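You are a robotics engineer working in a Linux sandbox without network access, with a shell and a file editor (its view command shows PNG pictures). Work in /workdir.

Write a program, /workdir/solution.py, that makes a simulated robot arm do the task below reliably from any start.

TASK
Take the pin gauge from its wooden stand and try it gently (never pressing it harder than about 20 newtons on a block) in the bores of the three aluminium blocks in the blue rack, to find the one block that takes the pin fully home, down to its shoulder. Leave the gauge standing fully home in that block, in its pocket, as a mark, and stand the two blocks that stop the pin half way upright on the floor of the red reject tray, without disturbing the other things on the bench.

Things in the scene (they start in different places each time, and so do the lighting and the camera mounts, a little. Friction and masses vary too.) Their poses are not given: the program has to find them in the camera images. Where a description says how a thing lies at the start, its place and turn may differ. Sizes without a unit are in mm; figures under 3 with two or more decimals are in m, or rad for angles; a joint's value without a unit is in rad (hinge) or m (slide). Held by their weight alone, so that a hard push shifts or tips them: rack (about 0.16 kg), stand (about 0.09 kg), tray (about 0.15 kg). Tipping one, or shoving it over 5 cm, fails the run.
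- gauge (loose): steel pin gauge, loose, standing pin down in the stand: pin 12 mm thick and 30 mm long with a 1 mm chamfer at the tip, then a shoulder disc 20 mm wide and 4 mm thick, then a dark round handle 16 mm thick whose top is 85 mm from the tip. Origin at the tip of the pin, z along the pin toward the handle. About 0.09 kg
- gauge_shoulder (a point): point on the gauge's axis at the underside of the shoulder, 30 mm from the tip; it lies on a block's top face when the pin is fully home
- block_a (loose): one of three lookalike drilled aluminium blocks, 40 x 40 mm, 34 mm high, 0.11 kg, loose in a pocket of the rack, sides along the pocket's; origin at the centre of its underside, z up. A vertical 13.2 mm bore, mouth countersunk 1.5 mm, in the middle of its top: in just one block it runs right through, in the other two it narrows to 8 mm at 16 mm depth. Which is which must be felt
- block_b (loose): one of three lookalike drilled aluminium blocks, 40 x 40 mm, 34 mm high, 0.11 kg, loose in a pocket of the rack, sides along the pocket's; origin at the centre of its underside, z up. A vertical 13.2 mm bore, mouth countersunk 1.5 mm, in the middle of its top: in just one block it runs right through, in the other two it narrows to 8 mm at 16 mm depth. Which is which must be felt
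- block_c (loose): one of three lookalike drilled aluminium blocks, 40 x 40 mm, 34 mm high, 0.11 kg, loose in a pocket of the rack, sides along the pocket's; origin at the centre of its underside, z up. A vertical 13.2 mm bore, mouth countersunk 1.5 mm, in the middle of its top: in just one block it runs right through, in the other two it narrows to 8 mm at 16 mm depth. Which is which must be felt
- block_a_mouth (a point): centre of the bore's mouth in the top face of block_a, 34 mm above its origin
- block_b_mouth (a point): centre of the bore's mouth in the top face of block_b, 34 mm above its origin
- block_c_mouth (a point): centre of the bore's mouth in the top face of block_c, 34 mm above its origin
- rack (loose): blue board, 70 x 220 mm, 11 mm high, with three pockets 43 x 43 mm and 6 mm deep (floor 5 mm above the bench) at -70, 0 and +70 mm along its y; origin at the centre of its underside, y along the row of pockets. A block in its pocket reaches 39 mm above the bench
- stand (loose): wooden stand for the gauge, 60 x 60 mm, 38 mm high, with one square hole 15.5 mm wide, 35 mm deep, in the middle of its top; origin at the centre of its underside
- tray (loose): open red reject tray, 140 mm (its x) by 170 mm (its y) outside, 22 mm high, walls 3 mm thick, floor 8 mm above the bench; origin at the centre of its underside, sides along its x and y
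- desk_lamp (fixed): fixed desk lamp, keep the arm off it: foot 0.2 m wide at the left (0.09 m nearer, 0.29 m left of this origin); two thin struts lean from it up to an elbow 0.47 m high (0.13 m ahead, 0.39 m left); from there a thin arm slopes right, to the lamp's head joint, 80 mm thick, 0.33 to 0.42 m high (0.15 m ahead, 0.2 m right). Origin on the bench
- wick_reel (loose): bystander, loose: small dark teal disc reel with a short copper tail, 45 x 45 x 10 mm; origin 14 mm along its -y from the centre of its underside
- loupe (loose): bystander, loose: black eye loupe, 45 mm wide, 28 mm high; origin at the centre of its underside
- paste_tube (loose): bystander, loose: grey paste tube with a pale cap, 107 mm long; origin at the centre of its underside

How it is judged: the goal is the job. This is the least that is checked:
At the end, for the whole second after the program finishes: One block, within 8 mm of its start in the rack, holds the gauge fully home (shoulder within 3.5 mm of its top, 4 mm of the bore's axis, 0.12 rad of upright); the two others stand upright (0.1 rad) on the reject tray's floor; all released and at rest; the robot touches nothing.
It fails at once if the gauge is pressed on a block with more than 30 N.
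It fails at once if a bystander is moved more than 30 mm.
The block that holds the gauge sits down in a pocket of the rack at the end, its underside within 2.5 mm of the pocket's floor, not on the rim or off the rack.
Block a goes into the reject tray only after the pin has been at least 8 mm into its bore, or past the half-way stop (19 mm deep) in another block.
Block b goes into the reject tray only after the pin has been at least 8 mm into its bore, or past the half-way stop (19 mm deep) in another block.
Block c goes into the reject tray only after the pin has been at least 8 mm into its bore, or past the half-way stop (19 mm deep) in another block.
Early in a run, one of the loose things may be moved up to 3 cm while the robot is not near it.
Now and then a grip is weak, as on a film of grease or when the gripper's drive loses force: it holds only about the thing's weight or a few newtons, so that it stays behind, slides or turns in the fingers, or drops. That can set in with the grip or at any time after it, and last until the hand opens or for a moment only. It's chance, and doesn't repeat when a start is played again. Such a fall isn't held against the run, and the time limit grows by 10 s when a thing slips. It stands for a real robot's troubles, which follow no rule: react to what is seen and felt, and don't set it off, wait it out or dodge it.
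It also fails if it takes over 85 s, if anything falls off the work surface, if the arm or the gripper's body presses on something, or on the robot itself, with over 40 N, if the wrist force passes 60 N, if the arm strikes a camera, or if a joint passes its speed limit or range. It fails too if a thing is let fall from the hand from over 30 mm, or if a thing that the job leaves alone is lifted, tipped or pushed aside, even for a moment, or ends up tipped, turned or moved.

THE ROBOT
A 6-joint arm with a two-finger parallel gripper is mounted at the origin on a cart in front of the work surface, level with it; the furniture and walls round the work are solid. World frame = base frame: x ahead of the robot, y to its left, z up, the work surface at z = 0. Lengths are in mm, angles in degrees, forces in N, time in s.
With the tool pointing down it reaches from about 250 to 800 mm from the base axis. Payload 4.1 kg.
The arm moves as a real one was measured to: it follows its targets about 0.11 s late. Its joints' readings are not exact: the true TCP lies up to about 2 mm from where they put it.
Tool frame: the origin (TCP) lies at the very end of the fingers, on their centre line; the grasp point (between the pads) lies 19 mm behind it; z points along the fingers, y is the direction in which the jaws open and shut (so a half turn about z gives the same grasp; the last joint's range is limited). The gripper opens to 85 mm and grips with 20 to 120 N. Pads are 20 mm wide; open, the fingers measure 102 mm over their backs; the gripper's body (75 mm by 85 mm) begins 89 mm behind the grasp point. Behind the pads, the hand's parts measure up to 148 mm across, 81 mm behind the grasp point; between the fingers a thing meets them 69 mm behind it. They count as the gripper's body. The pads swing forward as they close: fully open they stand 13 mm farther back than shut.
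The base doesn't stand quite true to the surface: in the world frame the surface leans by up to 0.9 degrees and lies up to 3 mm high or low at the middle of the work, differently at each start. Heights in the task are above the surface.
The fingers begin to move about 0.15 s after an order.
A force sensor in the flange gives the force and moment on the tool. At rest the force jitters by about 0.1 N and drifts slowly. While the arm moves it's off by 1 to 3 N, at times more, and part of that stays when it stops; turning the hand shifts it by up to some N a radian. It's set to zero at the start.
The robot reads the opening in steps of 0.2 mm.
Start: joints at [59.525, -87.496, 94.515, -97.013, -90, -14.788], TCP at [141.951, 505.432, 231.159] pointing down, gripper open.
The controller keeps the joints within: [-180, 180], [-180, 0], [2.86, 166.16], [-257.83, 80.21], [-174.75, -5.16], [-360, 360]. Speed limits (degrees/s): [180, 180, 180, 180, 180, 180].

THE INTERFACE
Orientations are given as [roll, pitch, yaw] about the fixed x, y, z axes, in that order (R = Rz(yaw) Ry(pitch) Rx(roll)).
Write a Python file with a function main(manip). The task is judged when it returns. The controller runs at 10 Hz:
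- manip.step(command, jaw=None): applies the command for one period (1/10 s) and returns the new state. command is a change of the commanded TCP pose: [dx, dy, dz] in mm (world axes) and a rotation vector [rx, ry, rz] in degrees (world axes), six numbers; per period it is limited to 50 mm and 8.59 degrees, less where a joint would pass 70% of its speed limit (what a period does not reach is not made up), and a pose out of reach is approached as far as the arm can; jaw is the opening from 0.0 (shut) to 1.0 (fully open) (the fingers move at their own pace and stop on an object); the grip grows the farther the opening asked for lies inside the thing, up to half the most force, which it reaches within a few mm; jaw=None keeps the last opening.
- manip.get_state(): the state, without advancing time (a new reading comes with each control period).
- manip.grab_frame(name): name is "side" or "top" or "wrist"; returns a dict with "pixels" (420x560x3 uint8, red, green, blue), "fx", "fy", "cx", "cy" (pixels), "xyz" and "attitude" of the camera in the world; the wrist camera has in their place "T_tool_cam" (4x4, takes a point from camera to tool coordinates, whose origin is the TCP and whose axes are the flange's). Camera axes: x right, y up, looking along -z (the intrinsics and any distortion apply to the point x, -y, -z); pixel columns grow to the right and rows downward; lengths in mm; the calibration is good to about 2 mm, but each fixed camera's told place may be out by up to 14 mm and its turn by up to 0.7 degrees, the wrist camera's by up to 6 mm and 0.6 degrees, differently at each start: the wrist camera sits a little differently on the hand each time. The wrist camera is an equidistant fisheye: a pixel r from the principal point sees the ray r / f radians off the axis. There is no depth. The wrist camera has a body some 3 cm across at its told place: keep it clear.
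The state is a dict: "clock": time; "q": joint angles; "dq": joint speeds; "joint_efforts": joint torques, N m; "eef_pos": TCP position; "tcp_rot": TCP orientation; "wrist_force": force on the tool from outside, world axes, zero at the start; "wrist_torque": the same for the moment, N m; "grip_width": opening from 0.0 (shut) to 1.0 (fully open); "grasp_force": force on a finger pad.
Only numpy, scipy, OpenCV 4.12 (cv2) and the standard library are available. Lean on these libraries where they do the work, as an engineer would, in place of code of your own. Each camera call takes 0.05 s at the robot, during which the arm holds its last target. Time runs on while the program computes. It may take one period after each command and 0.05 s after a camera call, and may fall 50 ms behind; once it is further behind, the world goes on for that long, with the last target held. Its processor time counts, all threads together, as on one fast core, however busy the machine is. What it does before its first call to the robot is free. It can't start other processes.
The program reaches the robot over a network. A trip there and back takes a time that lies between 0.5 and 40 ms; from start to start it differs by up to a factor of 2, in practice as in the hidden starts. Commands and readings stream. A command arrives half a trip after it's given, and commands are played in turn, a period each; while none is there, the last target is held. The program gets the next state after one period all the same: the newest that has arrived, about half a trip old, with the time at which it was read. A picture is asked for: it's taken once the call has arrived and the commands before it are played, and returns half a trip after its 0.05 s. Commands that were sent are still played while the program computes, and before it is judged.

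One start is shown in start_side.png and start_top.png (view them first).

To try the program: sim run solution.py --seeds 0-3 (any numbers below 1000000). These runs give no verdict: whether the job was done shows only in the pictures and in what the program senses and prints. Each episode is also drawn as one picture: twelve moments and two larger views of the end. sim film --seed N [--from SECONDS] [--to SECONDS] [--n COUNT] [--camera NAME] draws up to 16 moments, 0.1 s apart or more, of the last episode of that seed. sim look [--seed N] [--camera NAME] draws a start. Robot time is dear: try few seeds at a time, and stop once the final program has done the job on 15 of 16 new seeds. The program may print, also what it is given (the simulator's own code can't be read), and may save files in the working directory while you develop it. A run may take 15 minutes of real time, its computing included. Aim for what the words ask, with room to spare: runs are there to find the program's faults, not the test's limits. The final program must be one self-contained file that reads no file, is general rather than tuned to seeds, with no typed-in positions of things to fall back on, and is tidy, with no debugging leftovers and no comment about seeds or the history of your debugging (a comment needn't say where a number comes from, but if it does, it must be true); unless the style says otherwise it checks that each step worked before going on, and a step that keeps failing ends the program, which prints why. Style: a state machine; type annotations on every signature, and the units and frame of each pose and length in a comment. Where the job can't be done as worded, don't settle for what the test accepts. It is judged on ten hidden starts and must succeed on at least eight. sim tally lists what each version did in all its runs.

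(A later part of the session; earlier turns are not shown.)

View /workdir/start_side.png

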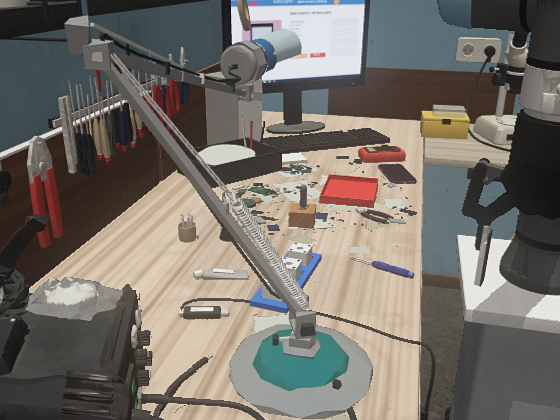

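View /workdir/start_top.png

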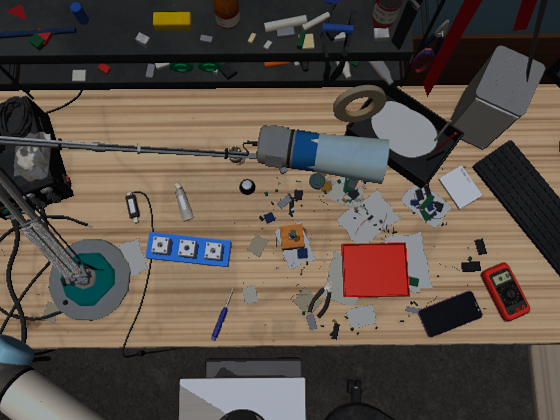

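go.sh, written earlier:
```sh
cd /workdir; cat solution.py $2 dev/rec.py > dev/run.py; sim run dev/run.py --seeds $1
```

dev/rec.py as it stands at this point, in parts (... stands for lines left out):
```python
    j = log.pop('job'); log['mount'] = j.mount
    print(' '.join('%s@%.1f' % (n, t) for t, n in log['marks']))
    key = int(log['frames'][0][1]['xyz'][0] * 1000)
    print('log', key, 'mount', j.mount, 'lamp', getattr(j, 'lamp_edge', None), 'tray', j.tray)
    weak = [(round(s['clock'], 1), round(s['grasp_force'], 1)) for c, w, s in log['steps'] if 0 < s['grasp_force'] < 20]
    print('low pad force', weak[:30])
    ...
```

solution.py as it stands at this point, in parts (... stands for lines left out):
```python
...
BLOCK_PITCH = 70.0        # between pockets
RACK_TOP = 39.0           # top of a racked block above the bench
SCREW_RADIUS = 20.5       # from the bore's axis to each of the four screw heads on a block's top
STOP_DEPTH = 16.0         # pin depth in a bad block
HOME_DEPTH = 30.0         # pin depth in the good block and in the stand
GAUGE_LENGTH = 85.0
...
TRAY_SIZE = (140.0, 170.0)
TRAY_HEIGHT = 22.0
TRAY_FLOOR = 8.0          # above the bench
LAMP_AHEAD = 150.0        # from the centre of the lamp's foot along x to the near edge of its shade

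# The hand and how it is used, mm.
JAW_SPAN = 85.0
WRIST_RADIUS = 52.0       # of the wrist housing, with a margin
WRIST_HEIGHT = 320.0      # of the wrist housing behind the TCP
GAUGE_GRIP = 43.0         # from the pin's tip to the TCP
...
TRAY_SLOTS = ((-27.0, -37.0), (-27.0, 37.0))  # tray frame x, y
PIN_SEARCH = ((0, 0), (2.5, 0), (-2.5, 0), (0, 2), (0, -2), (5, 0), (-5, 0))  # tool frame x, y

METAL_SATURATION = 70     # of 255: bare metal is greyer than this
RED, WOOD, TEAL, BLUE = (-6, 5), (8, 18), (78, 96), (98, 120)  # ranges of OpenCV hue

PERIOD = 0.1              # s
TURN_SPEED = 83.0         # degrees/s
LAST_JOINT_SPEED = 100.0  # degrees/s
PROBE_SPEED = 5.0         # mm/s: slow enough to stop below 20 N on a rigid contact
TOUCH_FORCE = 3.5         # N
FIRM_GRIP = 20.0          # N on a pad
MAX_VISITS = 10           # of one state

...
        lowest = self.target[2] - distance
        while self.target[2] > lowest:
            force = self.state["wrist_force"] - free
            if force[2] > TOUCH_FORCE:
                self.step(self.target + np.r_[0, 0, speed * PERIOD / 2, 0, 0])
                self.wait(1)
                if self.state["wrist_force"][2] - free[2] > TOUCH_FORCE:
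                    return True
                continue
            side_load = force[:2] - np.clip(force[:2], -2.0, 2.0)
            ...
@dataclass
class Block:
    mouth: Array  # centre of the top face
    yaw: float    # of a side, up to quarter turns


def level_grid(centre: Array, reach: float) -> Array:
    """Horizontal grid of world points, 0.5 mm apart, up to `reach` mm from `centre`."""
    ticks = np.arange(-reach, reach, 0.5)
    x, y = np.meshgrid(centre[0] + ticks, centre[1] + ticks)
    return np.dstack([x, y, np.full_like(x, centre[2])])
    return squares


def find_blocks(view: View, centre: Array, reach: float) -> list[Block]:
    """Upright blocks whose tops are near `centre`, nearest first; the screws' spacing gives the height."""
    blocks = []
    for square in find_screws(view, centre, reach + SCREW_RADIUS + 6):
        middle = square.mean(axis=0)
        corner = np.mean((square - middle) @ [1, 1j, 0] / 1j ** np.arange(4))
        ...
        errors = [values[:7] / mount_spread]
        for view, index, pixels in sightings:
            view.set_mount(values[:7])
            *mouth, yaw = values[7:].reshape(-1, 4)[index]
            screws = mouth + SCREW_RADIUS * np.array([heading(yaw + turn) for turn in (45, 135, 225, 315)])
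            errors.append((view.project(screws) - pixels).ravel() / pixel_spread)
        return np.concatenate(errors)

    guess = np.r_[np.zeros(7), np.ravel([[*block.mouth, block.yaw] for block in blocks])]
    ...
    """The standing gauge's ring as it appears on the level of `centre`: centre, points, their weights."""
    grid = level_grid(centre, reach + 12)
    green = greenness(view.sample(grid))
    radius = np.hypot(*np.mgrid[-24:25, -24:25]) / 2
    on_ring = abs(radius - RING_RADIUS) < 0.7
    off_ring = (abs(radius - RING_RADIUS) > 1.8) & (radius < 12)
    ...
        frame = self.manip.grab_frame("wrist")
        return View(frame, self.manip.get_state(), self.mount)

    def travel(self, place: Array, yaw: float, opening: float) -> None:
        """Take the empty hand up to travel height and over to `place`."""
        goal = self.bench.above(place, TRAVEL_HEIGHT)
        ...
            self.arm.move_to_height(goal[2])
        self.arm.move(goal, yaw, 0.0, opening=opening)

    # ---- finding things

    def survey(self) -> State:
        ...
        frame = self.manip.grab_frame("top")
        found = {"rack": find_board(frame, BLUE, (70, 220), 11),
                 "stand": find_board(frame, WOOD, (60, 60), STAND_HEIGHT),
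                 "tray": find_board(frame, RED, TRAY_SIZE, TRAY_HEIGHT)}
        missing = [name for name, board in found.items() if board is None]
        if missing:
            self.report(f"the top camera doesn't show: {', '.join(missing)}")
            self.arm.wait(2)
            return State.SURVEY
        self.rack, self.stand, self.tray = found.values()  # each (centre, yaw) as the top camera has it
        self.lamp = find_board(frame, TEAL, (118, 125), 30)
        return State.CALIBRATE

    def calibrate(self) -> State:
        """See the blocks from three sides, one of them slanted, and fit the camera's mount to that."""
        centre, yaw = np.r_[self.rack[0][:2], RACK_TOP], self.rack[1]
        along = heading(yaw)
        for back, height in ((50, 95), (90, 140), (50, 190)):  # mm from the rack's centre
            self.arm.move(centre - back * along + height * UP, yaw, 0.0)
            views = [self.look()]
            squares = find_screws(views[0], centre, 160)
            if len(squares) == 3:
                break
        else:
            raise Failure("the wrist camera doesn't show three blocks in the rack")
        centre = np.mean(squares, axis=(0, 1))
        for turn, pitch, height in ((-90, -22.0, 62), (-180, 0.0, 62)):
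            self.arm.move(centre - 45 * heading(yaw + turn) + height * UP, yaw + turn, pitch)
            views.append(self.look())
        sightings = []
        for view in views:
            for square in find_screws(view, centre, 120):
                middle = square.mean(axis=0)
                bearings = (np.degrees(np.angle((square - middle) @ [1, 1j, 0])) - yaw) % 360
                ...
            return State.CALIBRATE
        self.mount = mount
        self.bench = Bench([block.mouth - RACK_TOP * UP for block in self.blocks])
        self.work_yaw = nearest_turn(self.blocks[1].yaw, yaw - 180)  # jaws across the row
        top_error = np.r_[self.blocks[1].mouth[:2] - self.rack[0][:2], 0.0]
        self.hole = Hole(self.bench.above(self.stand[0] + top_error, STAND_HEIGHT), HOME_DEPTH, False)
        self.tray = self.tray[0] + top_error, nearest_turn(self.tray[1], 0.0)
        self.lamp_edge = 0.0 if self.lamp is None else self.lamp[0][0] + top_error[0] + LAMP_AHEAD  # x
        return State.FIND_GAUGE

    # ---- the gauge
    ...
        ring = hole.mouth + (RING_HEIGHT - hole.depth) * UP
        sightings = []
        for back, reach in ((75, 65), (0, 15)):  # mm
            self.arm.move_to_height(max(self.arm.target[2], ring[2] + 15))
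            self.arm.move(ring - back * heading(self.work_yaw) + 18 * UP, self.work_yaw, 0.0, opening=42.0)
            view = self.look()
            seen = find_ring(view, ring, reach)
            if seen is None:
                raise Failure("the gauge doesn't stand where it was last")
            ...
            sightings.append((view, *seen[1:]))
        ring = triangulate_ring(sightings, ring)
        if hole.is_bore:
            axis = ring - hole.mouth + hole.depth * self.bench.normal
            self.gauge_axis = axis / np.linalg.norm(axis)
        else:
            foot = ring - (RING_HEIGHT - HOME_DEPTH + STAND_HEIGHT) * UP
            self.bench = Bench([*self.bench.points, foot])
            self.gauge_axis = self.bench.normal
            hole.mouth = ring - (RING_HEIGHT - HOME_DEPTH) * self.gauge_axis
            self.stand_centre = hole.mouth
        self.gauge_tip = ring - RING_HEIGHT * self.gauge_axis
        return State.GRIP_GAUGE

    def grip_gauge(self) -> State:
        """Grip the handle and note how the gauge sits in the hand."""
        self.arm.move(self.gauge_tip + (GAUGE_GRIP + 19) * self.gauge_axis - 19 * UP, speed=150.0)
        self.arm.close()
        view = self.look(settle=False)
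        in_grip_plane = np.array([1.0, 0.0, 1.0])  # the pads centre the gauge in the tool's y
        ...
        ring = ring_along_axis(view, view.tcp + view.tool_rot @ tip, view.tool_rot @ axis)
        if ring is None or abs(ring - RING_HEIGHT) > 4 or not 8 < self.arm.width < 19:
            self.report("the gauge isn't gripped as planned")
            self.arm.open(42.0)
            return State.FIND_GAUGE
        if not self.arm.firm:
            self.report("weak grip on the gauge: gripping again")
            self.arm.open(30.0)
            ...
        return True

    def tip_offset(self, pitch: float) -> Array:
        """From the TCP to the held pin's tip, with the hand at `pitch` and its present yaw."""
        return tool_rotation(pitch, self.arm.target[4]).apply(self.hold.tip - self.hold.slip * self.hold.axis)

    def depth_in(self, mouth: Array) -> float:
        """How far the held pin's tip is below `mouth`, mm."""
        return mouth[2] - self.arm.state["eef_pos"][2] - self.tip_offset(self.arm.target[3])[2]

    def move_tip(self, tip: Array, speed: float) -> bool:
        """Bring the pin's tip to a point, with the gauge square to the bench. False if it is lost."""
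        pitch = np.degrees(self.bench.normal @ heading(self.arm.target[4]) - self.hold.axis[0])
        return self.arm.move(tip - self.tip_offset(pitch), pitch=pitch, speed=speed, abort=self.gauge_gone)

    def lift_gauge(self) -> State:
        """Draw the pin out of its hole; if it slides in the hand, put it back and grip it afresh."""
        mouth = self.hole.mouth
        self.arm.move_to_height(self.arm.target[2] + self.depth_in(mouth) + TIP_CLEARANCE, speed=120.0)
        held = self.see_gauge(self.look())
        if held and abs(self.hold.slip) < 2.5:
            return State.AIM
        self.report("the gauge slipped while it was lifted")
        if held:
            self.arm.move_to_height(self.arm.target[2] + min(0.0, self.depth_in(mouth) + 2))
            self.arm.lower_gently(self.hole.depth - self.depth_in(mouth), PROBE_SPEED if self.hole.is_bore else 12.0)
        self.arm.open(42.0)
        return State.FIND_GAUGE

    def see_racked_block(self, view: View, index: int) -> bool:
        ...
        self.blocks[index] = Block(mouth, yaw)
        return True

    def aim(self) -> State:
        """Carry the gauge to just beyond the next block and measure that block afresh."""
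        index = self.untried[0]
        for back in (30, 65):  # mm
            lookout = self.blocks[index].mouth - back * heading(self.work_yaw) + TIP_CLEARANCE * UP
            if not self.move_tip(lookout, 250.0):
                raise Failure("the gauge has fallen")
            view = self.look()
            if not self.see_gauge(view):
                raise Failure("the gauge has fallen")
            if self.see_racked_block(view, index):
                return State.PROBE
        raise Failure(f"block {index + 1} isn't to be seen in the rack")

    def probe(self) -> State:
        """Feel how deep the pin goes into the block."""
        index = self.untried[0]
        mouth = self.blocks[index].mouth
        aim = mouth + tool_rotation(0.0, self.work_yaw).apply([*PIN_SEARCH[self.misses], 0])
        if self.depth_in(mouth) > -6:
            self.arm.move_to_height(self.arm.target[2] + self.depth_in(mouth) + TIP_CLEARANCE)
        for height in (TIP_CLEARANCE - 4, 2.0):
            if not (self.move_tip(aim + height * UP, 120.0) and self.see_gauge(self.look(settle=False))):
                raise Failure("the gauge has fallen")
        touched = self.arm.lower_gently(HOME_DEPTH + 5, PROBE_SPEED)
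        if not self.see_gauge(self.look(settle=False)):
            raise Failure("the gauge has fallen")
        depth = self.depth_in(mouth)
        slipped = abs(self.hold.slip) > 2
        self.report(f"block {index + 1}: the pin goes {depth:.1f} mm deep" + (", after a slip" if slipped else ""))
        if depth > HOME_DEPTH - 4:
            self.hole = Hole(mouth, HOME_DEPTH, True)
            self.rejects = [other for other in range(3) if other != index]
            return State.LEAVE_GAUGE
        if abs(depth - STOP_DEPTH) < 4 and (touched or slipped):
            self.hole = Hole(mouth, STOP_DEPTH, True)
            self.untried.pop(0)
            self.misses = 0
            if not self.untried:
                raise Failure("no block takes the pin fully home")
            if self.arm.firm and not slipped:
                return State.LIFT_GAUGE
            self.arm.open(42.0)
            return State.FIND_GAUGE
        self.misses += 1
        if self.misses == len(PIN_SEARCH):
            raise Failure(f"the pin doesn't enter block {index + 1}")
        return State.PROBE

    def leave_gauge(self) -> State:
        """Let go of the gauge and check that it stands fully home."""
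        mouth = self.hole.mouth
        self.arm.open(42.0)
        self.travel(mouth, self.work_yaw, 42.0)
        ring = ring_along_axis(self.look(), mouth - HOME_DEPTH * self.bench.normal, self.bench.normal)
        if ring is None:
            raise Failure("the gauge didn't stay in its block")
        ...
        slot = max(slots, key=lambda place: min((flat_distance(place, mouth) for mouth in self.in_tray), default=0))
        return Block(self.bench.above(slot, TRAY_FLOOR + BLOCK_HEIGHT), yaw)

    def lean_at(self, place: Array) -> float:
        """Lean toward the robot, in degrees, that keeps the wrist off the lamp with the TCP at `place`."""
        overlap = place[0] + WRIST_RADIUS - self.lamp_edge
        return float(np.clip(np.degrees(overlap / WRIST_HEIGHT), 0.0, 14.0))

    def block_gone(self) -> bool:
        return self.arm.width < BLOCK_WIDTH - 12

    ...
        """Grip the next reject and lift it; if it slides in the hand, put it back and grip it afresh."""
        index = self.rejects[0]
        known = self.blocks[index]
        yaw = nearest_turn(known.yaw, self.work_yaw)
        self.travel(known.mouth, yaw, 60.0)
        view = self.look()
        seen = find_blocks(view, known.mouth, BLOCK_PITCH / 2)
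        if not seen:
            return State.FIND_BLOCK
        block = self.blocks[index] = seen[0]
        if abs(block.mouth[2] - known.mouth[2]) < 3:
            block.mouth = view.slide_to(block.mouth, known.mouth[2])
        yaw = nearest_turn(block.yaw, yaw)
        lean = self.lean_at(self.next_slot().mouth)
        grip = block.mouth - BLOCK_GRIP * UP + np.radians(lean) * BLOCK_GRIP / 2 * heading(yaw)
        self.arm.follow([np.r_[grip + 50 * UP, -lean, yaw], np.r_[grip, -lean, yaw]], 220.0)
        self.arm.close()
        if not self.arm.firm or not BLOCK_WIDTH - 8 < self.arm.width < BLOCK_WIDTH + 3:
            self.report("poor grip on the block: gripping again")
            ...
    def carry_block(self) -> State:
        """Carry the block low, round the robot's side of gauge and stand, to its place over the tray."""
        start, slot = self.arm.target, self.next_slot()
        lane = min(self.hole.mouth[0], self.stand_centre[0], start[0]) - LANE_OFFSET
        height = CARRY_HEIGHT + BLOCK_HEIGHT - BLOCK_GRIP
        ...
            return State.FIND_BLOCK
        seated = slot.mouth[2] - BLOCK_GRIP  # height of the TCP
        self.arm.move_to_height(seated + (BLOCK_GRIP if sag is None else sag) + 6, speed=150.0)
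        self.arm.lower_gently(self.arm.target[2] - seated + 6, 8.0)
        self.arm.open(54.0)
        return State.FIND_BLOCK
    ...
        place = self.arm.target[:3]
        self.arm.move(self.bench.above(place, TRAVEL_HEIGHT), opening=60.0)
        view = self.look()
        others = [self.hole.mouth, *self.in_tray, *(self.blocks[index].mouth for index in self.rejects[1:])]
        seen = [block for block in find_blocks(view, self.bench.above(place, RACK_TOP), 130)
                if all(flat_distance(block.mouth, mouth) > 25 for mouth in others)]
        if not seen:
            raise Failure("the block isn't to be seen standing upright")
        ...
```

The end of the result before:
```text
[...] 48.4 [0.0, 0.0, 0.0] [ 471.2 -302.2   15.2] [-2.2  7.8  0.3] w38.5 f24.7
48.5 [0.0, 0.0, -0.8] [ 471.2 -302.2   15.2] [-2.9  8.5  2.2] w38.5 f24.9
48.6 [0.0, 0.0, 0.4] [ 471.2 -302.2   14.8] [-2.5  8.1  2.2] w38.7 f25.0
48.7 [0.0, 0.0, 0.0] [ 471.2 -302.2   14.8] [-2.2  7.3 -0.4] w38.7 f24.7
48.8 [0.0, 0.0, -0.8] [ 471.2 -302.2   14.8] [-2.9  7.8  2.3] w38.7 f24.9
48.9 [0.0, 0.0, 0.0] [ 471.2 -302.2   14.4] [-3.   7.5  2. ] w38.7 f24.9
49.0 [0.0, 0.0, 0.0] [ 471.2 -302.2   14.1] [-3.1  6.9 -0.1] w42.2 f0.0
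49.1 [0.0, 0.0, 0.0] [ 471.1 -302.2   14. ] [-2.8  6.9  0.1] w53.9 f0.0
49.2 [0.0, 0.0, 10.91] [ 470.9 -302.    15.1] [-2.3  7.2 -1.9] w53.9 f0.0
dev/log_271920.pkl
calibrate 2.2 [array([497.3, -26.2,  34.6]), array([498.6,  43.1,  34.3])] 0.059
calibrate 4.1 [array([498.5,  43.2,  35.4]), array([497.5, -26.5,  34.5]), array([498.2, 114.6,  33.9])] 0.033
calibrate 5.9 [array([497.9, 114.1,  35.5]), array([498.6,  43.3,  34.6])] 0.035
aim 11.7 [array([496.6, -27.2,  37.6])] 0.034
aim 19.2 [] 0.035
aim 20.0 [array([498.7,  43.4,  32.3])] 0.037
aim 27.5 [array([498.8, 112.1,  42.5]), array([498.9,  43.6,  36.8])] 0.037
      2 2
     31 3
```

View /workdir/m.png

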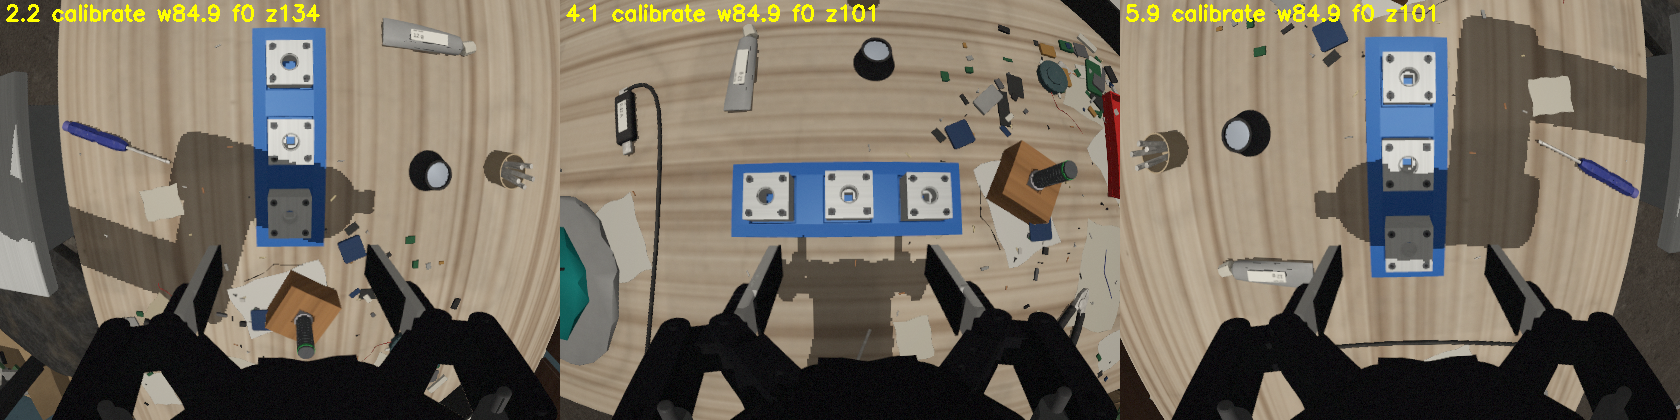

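```bash
cd /workdir; cat > dev/off3.py <<'E'
import sys;sys.path.insert(0,'.')
import solution as S
from solution import *
import pickle,glob,time
np.set_printoptions(precision=2,suppress=True,linewidth=200)
old=S.find_screws
def make(eps,r0,w,thr,inner,blur=0.7):
  def find_screws(view,centre,reach):
    grid=level_grid(centre,reach)
    shade=cv2.GaussianBlur(np.log(view.sample(grid)[...,1].astype(np.float32)+10),(0,0),blur)
    gy,gx=np.gradient(shade);n=np.sqrt(gx*gx+gy*gy+eps**2)
    y,x=np.mgrid[-9:10,-9:10]/2;r=np.hypot(x,y)+1e-9
    k=np.exp(-((r-r0)/w)**2/2)+inner*np.exp(-((r-1.4)/w)**2/2);k/=k.sum()
    blob=cv2.filter2D(gx/n,-1,k*x/r)+cv2.filter2D(gy/n,-1,k*y/r)
    peaks=(blob==cv2.dilate(blob,np.ones((7,7))))&(blob>thr)
    row,col=np.array(np.nonzero(peaks[1:-1,1:-1]))+1
    dots=grid[row,col];sc=blob[row,col]
    for axis, (down, right) in enumerate([(0, 1), (1, 0)]):
        before, after = blob[row - down, col - right], blob[row + down, col + right]
        dots[:, axis] += 0.25 * (before - after) / (before + after - 2 * blob[row, col] - 1e-9)
    squares=[]
    for i, j in np.argwhere(np.triu(abs(cdist(dots, dots) / 2 - SCREW_RADIUS) < 2.2)):
        half = (dots[j] - dots[i]) / 2
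        middle, across = dots[i] + half, np.cross(UP, half)
        to_left, to_right = (np.linalg.norm(dots - middle - side, axis=1) for side in (across, -across))
        if max(to_left.min(), to_right.min()) > 1.5 or i > min(to_left.argmin(), to_right.argmin()): continue
        ids=[i, to_right.argmin(), j, to_left.argmin()];squares.append(dots[ids]);SC.append(sc[ids].min())
    ND.append(len(dots))
    return squares
  return find_screws
logs=[pickle.load(open(p,'rb')) for p in sorted(glob.glob('dev/log_*'))]
for name,fn in [('old',old)]+[(a,make(*a)) for a in [(0.02,3,.4,.35,0),(0.02,3,.4,.35,1),(0.04,3,.4,.3,1),(0.02,2.8,.5,.35,1),(0.02,2.8,.4,.35,.5),(0.01,2.8,.4,.35,1),(0.02,2.6,.5,.35,1)]]:
    S.find_screws=fn;err=[];SC=[];ND=[];cnt=0
    for log in logs:
        for n,f,s,m in log['frames']:
            if n=='wrist' and m in('calibrate','aim','pick_block','find_block','place_block'):
                v=View(f,s,log['mount']);z=v.tcp[2]+22 if s['grip_width']*85>30 and s['grasp_force']>0 else 39
                for q in fn(v,np.r_[v.tcp[:2],z],165 if m=='calibrate' else 120 if z==39 else 40):
                    c=(q-q.mean(0))@[1,1j,0]/1j**np.arange(4);err.append(abs(c-c.mean()).max())
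    print(name,len(err),'shape err',np.percentile(err,[50,90,99,100]),'score',np.percentile(SC or [0],[0,1,10,50]),np.max(ND or [0]))
E
python3 dev/off3.py
```

```text
old 249 shape err [0.14 0.31 0.64 0.7 ] score [0. 0. 0. 0.] 0
(0.02, 3, 0.4, 0.35, 0) 2725 shape err [0.67 0.86 0.98 1.04] score [0.35 0.35 0.35 0.38] 1107
(0.02, 3, 0.4, 0.35, 1) 416 shape err [0.18 0.76 0.89 0.97] score [0.35 0.35 0.36 0.94] 586
(0.04, 3, 0.4, 0.3, 1) 371 shape err [0.14 0.74 0.93 0.95] score [0.3  0.3  0.31 0.92] 460
(0.02, 2.8, 0.5, 0.35, 1) 394 shape err [0.17 0.79 0.96 0.98] score [0.35 0.35 0.36 0.94] 546
(0.02, 2.8, 0.4, 0.35, 0.5) 657 shape err [0.54 0.82 0.95 0.98] score [0.35 0.35 0.36 0.41] 724
(0.01, 2.8, 0.4, 0.35, 1) 1609 shape err [0.64 0.84 0.97 1.04] score [0.35 0.35 0.36 0.41] 1025
(0.02, 2.6, 0.5, 0.35, 1) 546 shape err [0.42 0.81 0.93 1.01] score [0.35 0.35 0.36 0.43] 659
```

```bash
cd /workdir; sed -i 's/for a in \[(0.02,3,.4,.35,0).*\]\]:/for a in [(0.02,3,.4,.6,1),(0.02,3,.4,.5,1),(0.04,3,.4,.5,1),(0.02,2.8,.5,.6,1),(0.02,2.8,.4,.6,.5),(0.01,2.8,.4,.6,1),(0.02,2.6,.5,.6,1),(0.02,3,.4,.6,3)]]:/' dev/off3.py; python3 dev/off3.py
```

```text
old 249 shape err [0.14 0.31 0.64 0.7 ] score [0. 0. 0. 0.] 0
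(0.02, 3, 0.4, 0.6, 1) 253 shape err [0.09 0.21 0.36 0.7 ] score [0.67 0.76 0.91 0.97] 50
(0.02, 3, 0.4, 0.5, 1) 256 shape err [0.09 0.22 0.68 0.96] score [0.51 0.61 0.9  0.97] 146
(0.04, 3, 0.4, 0.5, 1) 254 shape err [0.08 0.2  0.34 0.66] score [0.54 0.67 0.88 0.94] 113
(0.02, 2.8, 0.5, 0.6, 1) 253 shape err [0.09 0.22 0.38 0.75] score [0.65 0.78 0.89 0.97] 50
(0.02, 2.8, 0.4, 0.6, 0.5) 254 shape err [0.1  0.23 0.45 0.88] score [0.62 0.76 0.91 0.97] 69
(0.01, 2.8, 0.4, 0.6, 1) 252 shape err [0.09 0.23 0.44 0.48] score [0.69 0.81 0.92 0.98] 129
(0.02, 2.6, 0.5, 0.6, 1) 252 shape err [0.1  0.23 0.43 0.49] score [0.65 0.79 0.89 0.97] 70
(0.02, 3, 0.4, 0.6, 3) 252 shape err [0.1  0.24 0.53 0.81] score [0.6  0.69 0.9  0.97] 75
```

```bash
cd /workdir; python3 - <<'E'
s=open('solution.py').read()
def rep(a,b):
    global s
    assert s.count(a)==1,(s.count(a),a); s=s.replace(a,b)
def between(a,b,new):
    global s
    i=s.index(a);j=s.index(b,i);s=s[:i]+new+s[j:]
between('def find_screws(','def find_blocks(','''def find_screws(view: View, centre: Array, reach: float) -> Array:
    """Dark screw heads as they appear on the level of `centre`, up to `reach` mm from it (n x 3).

    Only the directions of the brightness gradient count, so glare and shadow edges matter little.
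    """
    grid = level_grid(centre, reach)
    shade = cv2.GaussianBlur(np.log(view.sample(grid)[..., 1].astype(np.float32) + 10), (0, 0), 0.7)
    slope_y, slope_x = np.gradient(shade)
    steepness = np.sqrt(slope_x ** 2 + slope_y ** 2 + 0.03 ** 2)
    y, x = np.mgrid[-9:10, -9:10] * GRID_STEP
    radius = np.hypot(x, y) + 1e-9
    edges = sum(np.exp(-((radius - edge) / 0.4) ** 2 / 2) for edge in SCREW_EDGES)
    outward = edges / edges.sum() / radius
    score = cv2.filter2D(slope_x / steepness, -1, outward * x) + cv2.filter2D(slope_y / steepness, -1, outward * y)
    peaks = (score == cv2.dilate(score, np.ones((7, 7)))) & (score > 0.58)
    row, col = np.array(np.nonzero(peaks[1:-1, 1:-1])) + 1
    screws = grid[row, col]
    for axis, (down, right) in enumerate([(0, 1), (1, 0)]):
        before, after = score[row - down, col - right], score[row + down, col + right]
        screws[:, axis] += GRID_STEP / 2 * (before - after) / (before + after - 2 * score[row, col] - 1e-9)
    return screws


def find_squares(view: View, centre: Array, reach: float) -> list[Array]:
    """The screw heads that form a block's square, anticlockwise (each 4 x 3)."""
    screws = find_screws(view, centre, reach)
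    squares = []
    for i, j in np.argwhere(np.triu(abs(cdist(screws, screws) / 2 - SCREW_RADIUS) < 2.2)):
        middle, across = (screws[i] + screws[j]) / 2, np.cross(UP, screws[j] - screws[i]) / 2
        to_left, to_right = cdist([middle + across, middle - across], screws)
        if max(to_left.min(), to_right.min()) < 1.5 and i < min(to_left.argmin(), to_right.argmin()):
            squares.append(screws[[i, to_right.argmin(), j, to_left.argmin()]])
    return squares


''')
s=s.replace("in find_screws(view, centre, reach + ","in find_squares(view, centre, reach + ").replace("squares = find_screws(views","squares = find_squares(views").replace("in find_screws(view, centre, 120)","in find_squares(view, centre, 120)")
rep("METAL_SATURATION = 70     # of 255: bare metal is greyer than this\n","GRID_STEP = 0.5           # mm per pixel of a rectified picture\n")
rep("STOP_DEPTH = 16.0 ","SCREW_EDGES = (1.4, 3.0)  # radii of a screw's socket and head\nSTOP_DEPTH = 16.0 ")
rep("world points, 0.5 mm apart, up to","world points up to");rep("np.arange(-reach, reach, 0.5)","np.arange(-reach, reach, GRID_STEP)")
rep("np.hypot(*np.mgrid[-24:25, -24:25]) / 2","np.hypot(*np.mgrid[-24:25, -24:25]) * GRID_STEP")
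rep('''    yaw: float    # of a side, up to quarter turns
''','''    yaw: float    # of a side, up to quarter turns

    def screws(self) -> Array:
        """Where the four screw heads are, anticlockwise (4 x 3)."""
        return self.mouth + SCREW_RADIUS * np.array([heading(self.yaw + turn) for turn in (45, 135, 225, 315)])
''')
rep('''            *mouth, yaw = values[7:].reshape(-1, 4)[index]
            screws = mouth + SCREW_RADIUS * np.array([heading(yaw + turn) for turn in (45, 135, 225, 315)])
            errors.append((view.project(screws) - pixels).ravel() / pixel_spread)
''','''            pose = values[7:].reshape(-1, 4)[index]
            errors.append((view.project(Block(pose[:3], pose[3]).screws()) - pixels).ravel() / pixel_spread)
''')
rep("LAMP_AHEAD = 150.0        # from the centre of the lamp's foot along x to the near edge of its shade\n",
'''LAMP_FOOT = (118.0, 125.0)  # the teal patch on it
# Near edge of the lamp's shade, head joint and arm, as (y, x) from the centre of its foot.
LAMP_EDGE = ((-670.0, 160.0), (-560.0, 185.0), (-440.0, 195.0), (-380.0, 222.0))
''')
rep("FIRM_GRIP = 20.0 ","FIRM_GRIP = 45.0 ")
rep("PERIOD = 0.1 ","GAUGE_YAW = -55.0         # degrees: of the hand with the gauge, so that it can lean away from the lamp\nMAX_LEAN = 12.0           # degrees\nPERIOD = 0.1 ")
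rep("TEAL, (118, 125)","TEAL, LAMP_FOOT")
between("    def travel(","    # ---- finding",'''    def overreach(self, place: Array) -> float:
        """By how many mm the wrist would come too near the lamp, with the hand upright over `place`."""
        edge = self.lamp[0] + np.interp(place[1] - self.lamp[1], *np.transpose(LAMP_EDGE))
        return max(0.0, place[0] + WRIST_RADIUS - edge)

    def lean_for(self, places: Sequence[Array], yaw: float) -> float:
        """Pitch in degrees that keeps the wrist off the lamp over all `places`, with the hand at `yaw`."""
        overreach = max(self.overreach(place) for place in places)
        return -min(MAX_LEAN, np.degrees(overreach / (WRIST_HEIGHT * heading(yaw)[0])))

    def look_from(self, place: Array, yaw: float, opening: float) -> View:
        """Take the empty hand up to `place`, or as near as the lamp allows, and look down."""
        if self.arm.target[2] < place[2] - 8:
            self.arm.move_to_height(place[2])
        self.arm.move(place - [self.overreach(place), 0, 0], yaw, 0.0, opening=opening)
        return self.look()

''')
rep('''"tray": find_board(frame, RED, TRAY_SIZE, TRAY_HEIGHT)}''','''"tray": find_board(frame, RED, TRAY_SIZE, TRAY_HEIGHT),
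                 "lamp": find_board(frame, TEAL, LAMP_FOOT, 30)}''')
rep('''        self.rack, self.stand, self.tray = found.values()  # each (centre, yaw) as the top camera has it
        self.lamp = find_board(frame, TEAL, LAMP_FOOT, 30)
''','''        self.rough = found               # name: (centre, yaw), as the top camera has it
        self.lamp = found["lamp"][0]     # centre of its foot
''')
rep("np.r_[self.rack[0][:2], RACK_TOP], self.rack[1]",'np.r_[self.rough["rack"][0][:2], RACK_TOP], self.rough["rack"][1]')
rep('''            self.arm.move(centre - back * along + height * UP, yaw, 0.0)
            views = [self.look()]
''','''            views = [self.look_from(centre - back * along + height * UP, yaw, JAW_SPAN)]
''')
rep('''        for turn, pitch, height in ((-90, -22.0, 62), (-180, 0.0, 62)):
            self.arm.move(centre - 45 * heading(yaw + turn) + height * UP, yaw + turn, pitch)
            views.append(self.look())
''','''        self.arm.move(centre - 45 * heading(yaw - 90) + 62 * UP, yaw - 90, -22.0)
        views.append(self.look())
        views.append(self.look_from(centre + 45 * along + 62 * UP, yaw - 180, JAW_SPAN))
''')
between("        self.work_yaw = nearest","        return State.FIND_GAUGE",'''        self.rack_yaw = yaw - 180  # of the hand with its jaws across the row
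        top_error = np.r_[self.blocks[1].mouth[:2] - self.rough["rack"][0][:2], 0.0]
        self.lamp = self.rough["lamp"][0] + top_error
        self.tray = self.rough["tray"][0] + top_error, nearest_turn(self.rough["tray"][1], 0.0)  # centre, yaw
        self.stand = self.bench.above(self.rough["stand"][0] + top_error, STAND_HEIGHT)  # mouth of its hole
        self.hole = Hole(self.stand, HOME_DEPTH, False)
''')
rep('''            self.arm.move_to_height(max(self.arm.target[2], ring[2] + 15))
            self.arm.move(ring - back * heading(self.work_yaw) + 18 * UP, self.work_yaw, 0.0, opening=42.0)
            view = self.look()
''','''            view = self.look_from(ring - back * heading(GAUGE_YAW) + 20 * UP, GAUGE_YAW, 42.0)
''')
rep('''            axis = ring - hole.mouth + hole.depth''','''            if flat_distance(ring, hole.mouth) > 10:
                raise Failure("the gauge has fallen beside the bore")
            hole.depth = hole.mouth[2] + RING_HEIGHT - ring[2]
            axis = ring - hole.mouth + hole.depth''')
rep('''            hole.mouth = ring - (RING_HEIGHT - HOME_DEPTH) * self.gauge_axis
            self.stand_centre = hole.mouth
''','''            self.stand = hole.mouth = ring - (RING_HEIGHT - HOME_DEPTH) * self.gauge_axis
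''')
s=s.replace("self.stand_centre","self.stand")
rep('''        self.arm.move(self.gauge_tip + (GAUGE_GRIP + 19) * self.gauge_axis - 19 * UP, speed=150.0)
''','''        lean = self.lean_for([self.gauge_tip, *(block.mouth for block in self.blocks)], GAUGE_YAW)
        grip = self.gauge_tip + (GAUGE_GRIP + PAD_CENTRE) * self.gauge_axis
        grip += tool_rotation(lean, GAUGE_YAW).apply([0, 0, PAD_CENTRE])
        self.arm.follow([np.r_[grip[:2], self.arm.target[2], lean, GAUGE_YAW], np.r_[grip, lean, GAUGE_YAW]], 150.0)
''')
rep("WRIST_RADIUS = 52.0 ","PAD_CENTRE = 19.0         # behind the TCP\nWRIST_RADIUS = 52.0 ")
rep('''        pitch = np.degrees(self.bench.normal @ heading(self.arm.target[4]) - self.hold.axis[0])''',
    '''        pitch = np.degrees(self.bench.normal @ heading(GAUGE_YAW) - np.arcsin(self.hold.axis[0]))''')
rep("with the hand at `pitch` and its present yaw.","with the hand at `pitch`.")
rep("tool_rotation(pitch, self.arm.target[4]).apply(self.hold","tool_rotation(pitch, GAUGE_YAW).apply(self.hold")
rep('''        held = self.see_gauge(self.look())
        if held and abs(self.hold.slip) < 2.5:''','''        held = self.see_gauge(self.look(settle=False))
        if held and abs(self.hold.slip) < 2.5 and self.arm.firm:''')
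rep('''        self.report("the gauge slipped while it was lifted")
        if held:
''','''        self.report("the grip on the gauge gave while it was lifted")
        if held:
''')
rep('''        self.arm.open(42.0)
        return State.FIND_GAUGE

    def see_racked_block''','''        return self.let_go()

    def let_go(self) -> State:
        """Open the hand, to grip the gauge afresh in its hole."""
        self.arm.open(42.0)
        return State.FIND_GAUGE

    def gauge_lost(self, mouth: Array) -> State:
        """The gauge has left the hand: it may stand in the bore at `mouth`."""
        self.report("the gauge has fallen")
        self.hole = Hole(mouth, (STOP_DEPTH + HOME_DEPTH) / 2, True)
        return self.let_go()

    def confirm_block(self, view: View, block: Block) -> bool:
        """Refine a block's place by the screws that the held gauge leaves in view. False if they're amiss."""
        expected = block.screws()
        misses = [screw - expected[cdist([screw], expected).argmin()] for screw in find_screws(view, block.mouth, 30)]
        misses = [miss for miss in misses if np.linalg.norm(miss) < 2.5]
        if len(misses) < 2:
            return False
        block.mouth = block.mouth + np.median(misses, axis=0)
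        return True

    def see_racked_block''')
rep('''            self.arm.open(42.0)
            return State.FIND_GAUGE
        if not self.arm.firm:''','''            return self.let_go()
        if not self.arm.firm:''')
between("    def aim(self)","    def leave_gauge",'''    def aim(self) -> State:
        """Carry the gauge over the next bore and measure the block afresh, from further back if need be."""
        index = self.untried[0]
        block = self.blocks[index]
        for back in (0, 35, 70):  # mm
            if self.depth_in(block.mouth) > 3 - TIP_CLEARANCE:
                self.arm.move_to_height(self.arm.target[2] + self.depth_in(block.mouth) + TIP_CLEARANCE, speed=120.0)
            self.move_tip(block.mouth - back * heading(GAUGE_YAW) + TIP_CLEARANCE * UP, 300.0)
            view = self.look()
            if not self.see_gauge(view):
                return self.gauge_lost(block.mouth)
            if self.see_racked_block(view, index) or (self.misses == 0 and self.confirm_block(view, block)):
                return State.PROBE
        raise Failure(f"block {index + 1} isn't to be seen in the rack")

    def probe(self) -> State:
        """Feel how deep the pin goes into the block."""
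        index = self.untried[0]
        mouth = self.blocks[index].mouth
        aim = mouth + tool_rotation(0.0, GAUGE_YAW).apply([*PIN_SEARCH[self.misses], 0])
        for height in (TIP_CLEARANCE - 3, 2.5):
            if self.depth_in(mouth) > 4 and flat_distance(self.arm.target + np.r_[self.tip_offset(self.arm.target[3]), 0, 0], mouth) < 3:
                break  # the pin has slid into the bore by itself
            self.move_tip(aim + height * UP, 120.0)
            if not self.see_gauge(self.look(settle=False)):
                return self.gauge_lost(mouth)
        slip_before = self.hold.slip
        touched = self.arm.lower_gently(max(HOME_DEPTH + 3 - self.depth_in(mouth), 3.0), PROBE_SPEED)
        if not self.see_gauge(self.look(settle=False)):
            return self.gauge_lost(mouth)
        depth = self.depth_in(mouth)
        pushed_back = slip_before - self.hold.slip > 2  # a weak grip gives before the force rises
        slipped = pushed_back or abs(self.hold.slip) > 2
        self.report(f"block {index + 1}: the pin goes {depth:.1f} mm deep" + (", after a slip" if slipped else ""))
        if depth > HOME_DEPTH - 5:
            self.hole = Hole(mouth, HOME_DEPTH, True)
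            self.rejects = [other for other in range(3) if other != index]
            return State.LEAVE_GAUGE
        if abs(depth - STOP_DEPTH) < 5 and (touched or pushed_back):
            self.hole = Hole(mouth, STOP_DEPTH, True)
            self.untried.pop(0)
            self.misses = 0
            if not self.untried:
                raise Failure("no block takes the pin fully home")
            return State.LIFT_GAUGE if self.arm.firm and not slipped else self.let_go()
        self.misses += 1
        if self.misses == len(PIN_SEARCH):
            raise Failure(f"the pin doesn't enter block {index + 1}")
        return State.AIM

''')
rep('''            if self.depth_in(mouth) > 4 and flat_distance(self.arm.target + np.r_[self.tip_offset(self.arm.target[3]), 0, 0], mouth) < 3:
''','''            if self.depth_in(mouth) > 4 and flat_distance(self.held_tip(), mouth) < 3:
''')
rep('''    def depth_in(self''','''    def held_tip(self) -> Array:
        return self.arm.target[:3] + self.tip_offset(self.arm.target[3])

    def depth_in(self''')
rep('''mouth[2] - self.arm.state["eef_pos"][2] - self.tip_offset(self.arm.target[3])[2]''','mouth[2] - self.held_tip()[2]')
rep('''    def move_tip(self, tip: Array, speed: float) -> bool:
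        """Bring the pin's tip to a point, with the gauge square to the bench. False if it is lost."""''','''    def move_tip(self, tip: Array, speed: float) -> None:
        """Bring the pin's tip to a point, with the gauge square to the bench; stop if it is lost."""''')
rep("        return self.arm.move(tip - ","        self.arm.move(tip - ")
rep('''        self.travel(mouth, self.work_yaw, 42.0)
        ring = ring_along_axis(self.look(), mouth''','''        view = self.look_from(self.bench.above(mouth, TRAVEL_HEIGHT), GAUGE_YAW, 42.0)
        ring = ring_along_axis(view, mouth''')
between("    def lean_at(","    def block_gone","")
rep('''        yaw = nearest_turn(known.yaw, self.work_yaw)
        self.travel(known.mouth, yaw, 60.0)
        view = self.look()
''','''        view = self.look_from(self.bench.above(known.mouth, TRAVEL_HEIGHT), self.grip_yaw(known), 60.0)
''')
rep('''        yaw = nearest_turn(block.yaw, yaw)
        lean = self.lean_at(self.next_slot().mouth)
        grip = block.mouth - BLOCK_GRIP * UP + np.radians(lean) * BLOCK_GRIP / 2 * heading(yaw)
        self.arm.follow([np.r_[grip + 50 * UP, -lean, yaw], np.r_[grip, -lean, yaw]], 220.0)
''','''        yaw, lean = self.grip_yaw(block), self.lean_for([self.next_slot().mouth], self.tray[1])
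        grip = block.mouth - BLOCK_GRIP * UP - np.radians(lean) * BLOCK_GRIP / 2 * heading(yaw)
        self.arm.follow([np.r_[grip + 60 * UP, lean, yaw], np.r_[grip, lean, yaw]], 220.0)
''')
rep('''    def block_gone(self)''','''    def other_blocks(self) -> list[Array]:
        """Mouths of the blocks other than the reject that is being moved."""
        return [self.hole.mouth, *self.in_tray, *(self.blocks[index].mouth for index in self.rejects[1:])]

    def grip_yaw(self, block: Block) -> float:
        """Hand yaw for a block: jaws across the row, unless a finger would land on something."""
        yaw = nearest_turn(block.yaw, self.rack_yaw)
        fingers = [block.mouth + side * 35 * heading(yaw + 90) for side in (-1, 1)]
        clearance = cdist(fingers, [self.stand, *self.other_blocks()]).min()
        return yaw if clearance > 48 else yaw + 90

    def block_gone(self)''')
rep('''        others = [self.hole.mouth, *self.in_tray, *(self.blocks[index].mouth for index in self.rejects[1:])]
''','')
rep("for mouth in others)","for mouth in self.other_blocks())")
rep('''        self.arm.lower_gently(self.arm.target[2] - seated + 6, 8.0)''','''        self.arm.lower_gently(self.arm.target[2] - seated + 5, 8.0)''')
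rep('''            if force[2] > TOUCH_FORCE:
                self.step(self.target + np.r_[0, 0, speed * PERIOD / 2, 0, 0])
                self.wait(1)
                if self.state["wrist_force"][2] - free[2] > TOUCH_FORCE:
''','''            if force[2] > TOUCH_FORCE:
                self.step(self.target + np.r_[0, 0, speed * PERIOD / 2, 0, 0])
                self.wait(1)
                if self.state["wrist_force"][2] - free[2] > TOUCH_FORCE:
''')
open('solution.py','w').write(s)
r=open('dev/rec.py').read()
r=r.replace("getattr(j, 'lamp_edge', None)","j.lamp, 'stand', j.stand, 'minpitch', round(min(s['tcp_rot'][1] for c,w,s in log['steps'] if s['clock']>7 and s['grasp_force']>0 and s['grip_width']<.25),1)").replace("< 20]","< 45 and w is None]").replace("weak[:30]","weak[:12]")
open('dev/rec.py','w').write(r)
E
bash dev/go.sh 11-13
```

```text
seed 11: ran (54.87 s, 0.59 s of it while the program computed)
  peaks (forces smoothed over 0.04 s; joint_speed as a share of its limit): {'wrist_N': 21.25, 'joint_speed': 0.57}
  printed:
     16.4 s  block 1: the pin goes 17.3 mm deep
     23.0 s  block 2: the pin goes 17.3 mm deep
     32.3 s  block 3: the pin goes 30.7 mm deep
     33.9 s  the gauge is left -0.4 mm from home
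     43.3 s  block 1 stands in the tray
     53.4 s  block 2 stands in the tray
     53.4 s  done
    survey@0.0 calibrate@0.0 find_gauge@5.8 grip_gauge@8.2 lift_gauge@9.4 aim@10.1 probe@11.3 lift_gauge@16.4 aim@17.0 probe@17.9 lift_gauge@23.0 aim@23.6 probe@24.5 leave_gauge@32.3 pick_block@33.9 carry_block@37.3 place_block@39.6 find_block@42.5 pick_block@43.3 carry_block@47.6 place_block@49.8 find_block@52.6
    log 255032 mount [ 5.2  0.  -0.8  0.2  0.5 -0.  -0.1] lamp [400.4 387.9  30. ] stand [ 538.1 -135.5   34.2] minpitch -0.7 tray (array([ 400.4, -338.8,   18.7]), -6.519805908203125)
    low pad force []
    placed [array([-29.5, -34.7]), array([-22.4,  39.4])] [-0.3, -0.5]
seed 12: ran (41.91 s, 0.41 s of it while the program computed)
  peaks (forces smoothed over 0.04 s; joint_speed as a share of its limit): {'wrist_N': 12.98, 'joint_speed': 0.58}
  printed:
     19.3 s  block 1: the pin goes 30.1 mm deep
     20.8 s  the gauge is left -0.2 mm from home
     30.2 s  block 2 stands in the tray
     40.4 s  block 3 stands in the tray
     40.4 s  done
    survey@0.0 calibrate@0.0 find_gauge@5.7 grip_gauge@8.4 lift_gauge@9.6 aim@10.2 probe@11.5 leave_gauge@19.3 pick_block@20.8 carry_block@24.1 place_block@26.7 find_block@29.4 pick_block@30.2 carry_block@34.5 place_block@37.0 find_block@39.6
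    log 252796 mount [-0.5  0.9  4.3  0.  -0.2  0.   0.2] lamp [402.6 390.7  30. ] stand [ 489.5 -133.1   38.2] minpitch -0.1 tray (array([ 476.9, -345.1,   23.5]), -1.7098159790039062)
    low pad force []
    placed [array([-28.6, -36.9]), array([-26.2,  37.6])] [-1.3, -1.8]
seed 13: ran (41.52 s, 0.54 s of it while the program computed)
  peaks (forces smoothed over 0.04 s; joint_speed as a share of its limit): {'wrist_N': 16.31, 'joint_speed': 0.59}
  printed:
     19.3 s  block 1: the pin goes 31.3 mm deep
     20.9 s  the gauge is left -1.9 mm from home
     30.0 s  block 2 stands in the tray
     40.1 s  block 3 stands in the tray
     40.1 s  done
    survey@0.0 calibrate@0.0 find_gauge@5.6 grip_gauge@8.3 lift_gauge@9.6 aim@10.2 probe@11.4 leave_gauge@19.3 pick_block@20.9 carry_block@24.1 place_block@26.5 find_block@29.2 pick_block@30.0 carry_block@34.3 place_block@36.7 find_block@39.3
    log 303095 mount [ 1.2 -1.7  4.1 -0.1  0.3 -0.1  0.1] lamp [399.  392.7  30. ] stand [533.4 -87.3  36.9] minpitch -0.1 tray (array([ 395.5, -361. ,   20.1]), -6.654426574707031)
    low pad force []
    placed [array([-30.6, -33.6]), array([-22.2,  39.6])] [2.0, 1.1]
seed 11 drawn, picture: /workdir/pics/film_32_11.png
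seed 12 drawn, picture: /workdir/pics/film_32_12.png
seed 13 drawn, picture: /workdir/pics/film_32_13.png
3 run
```

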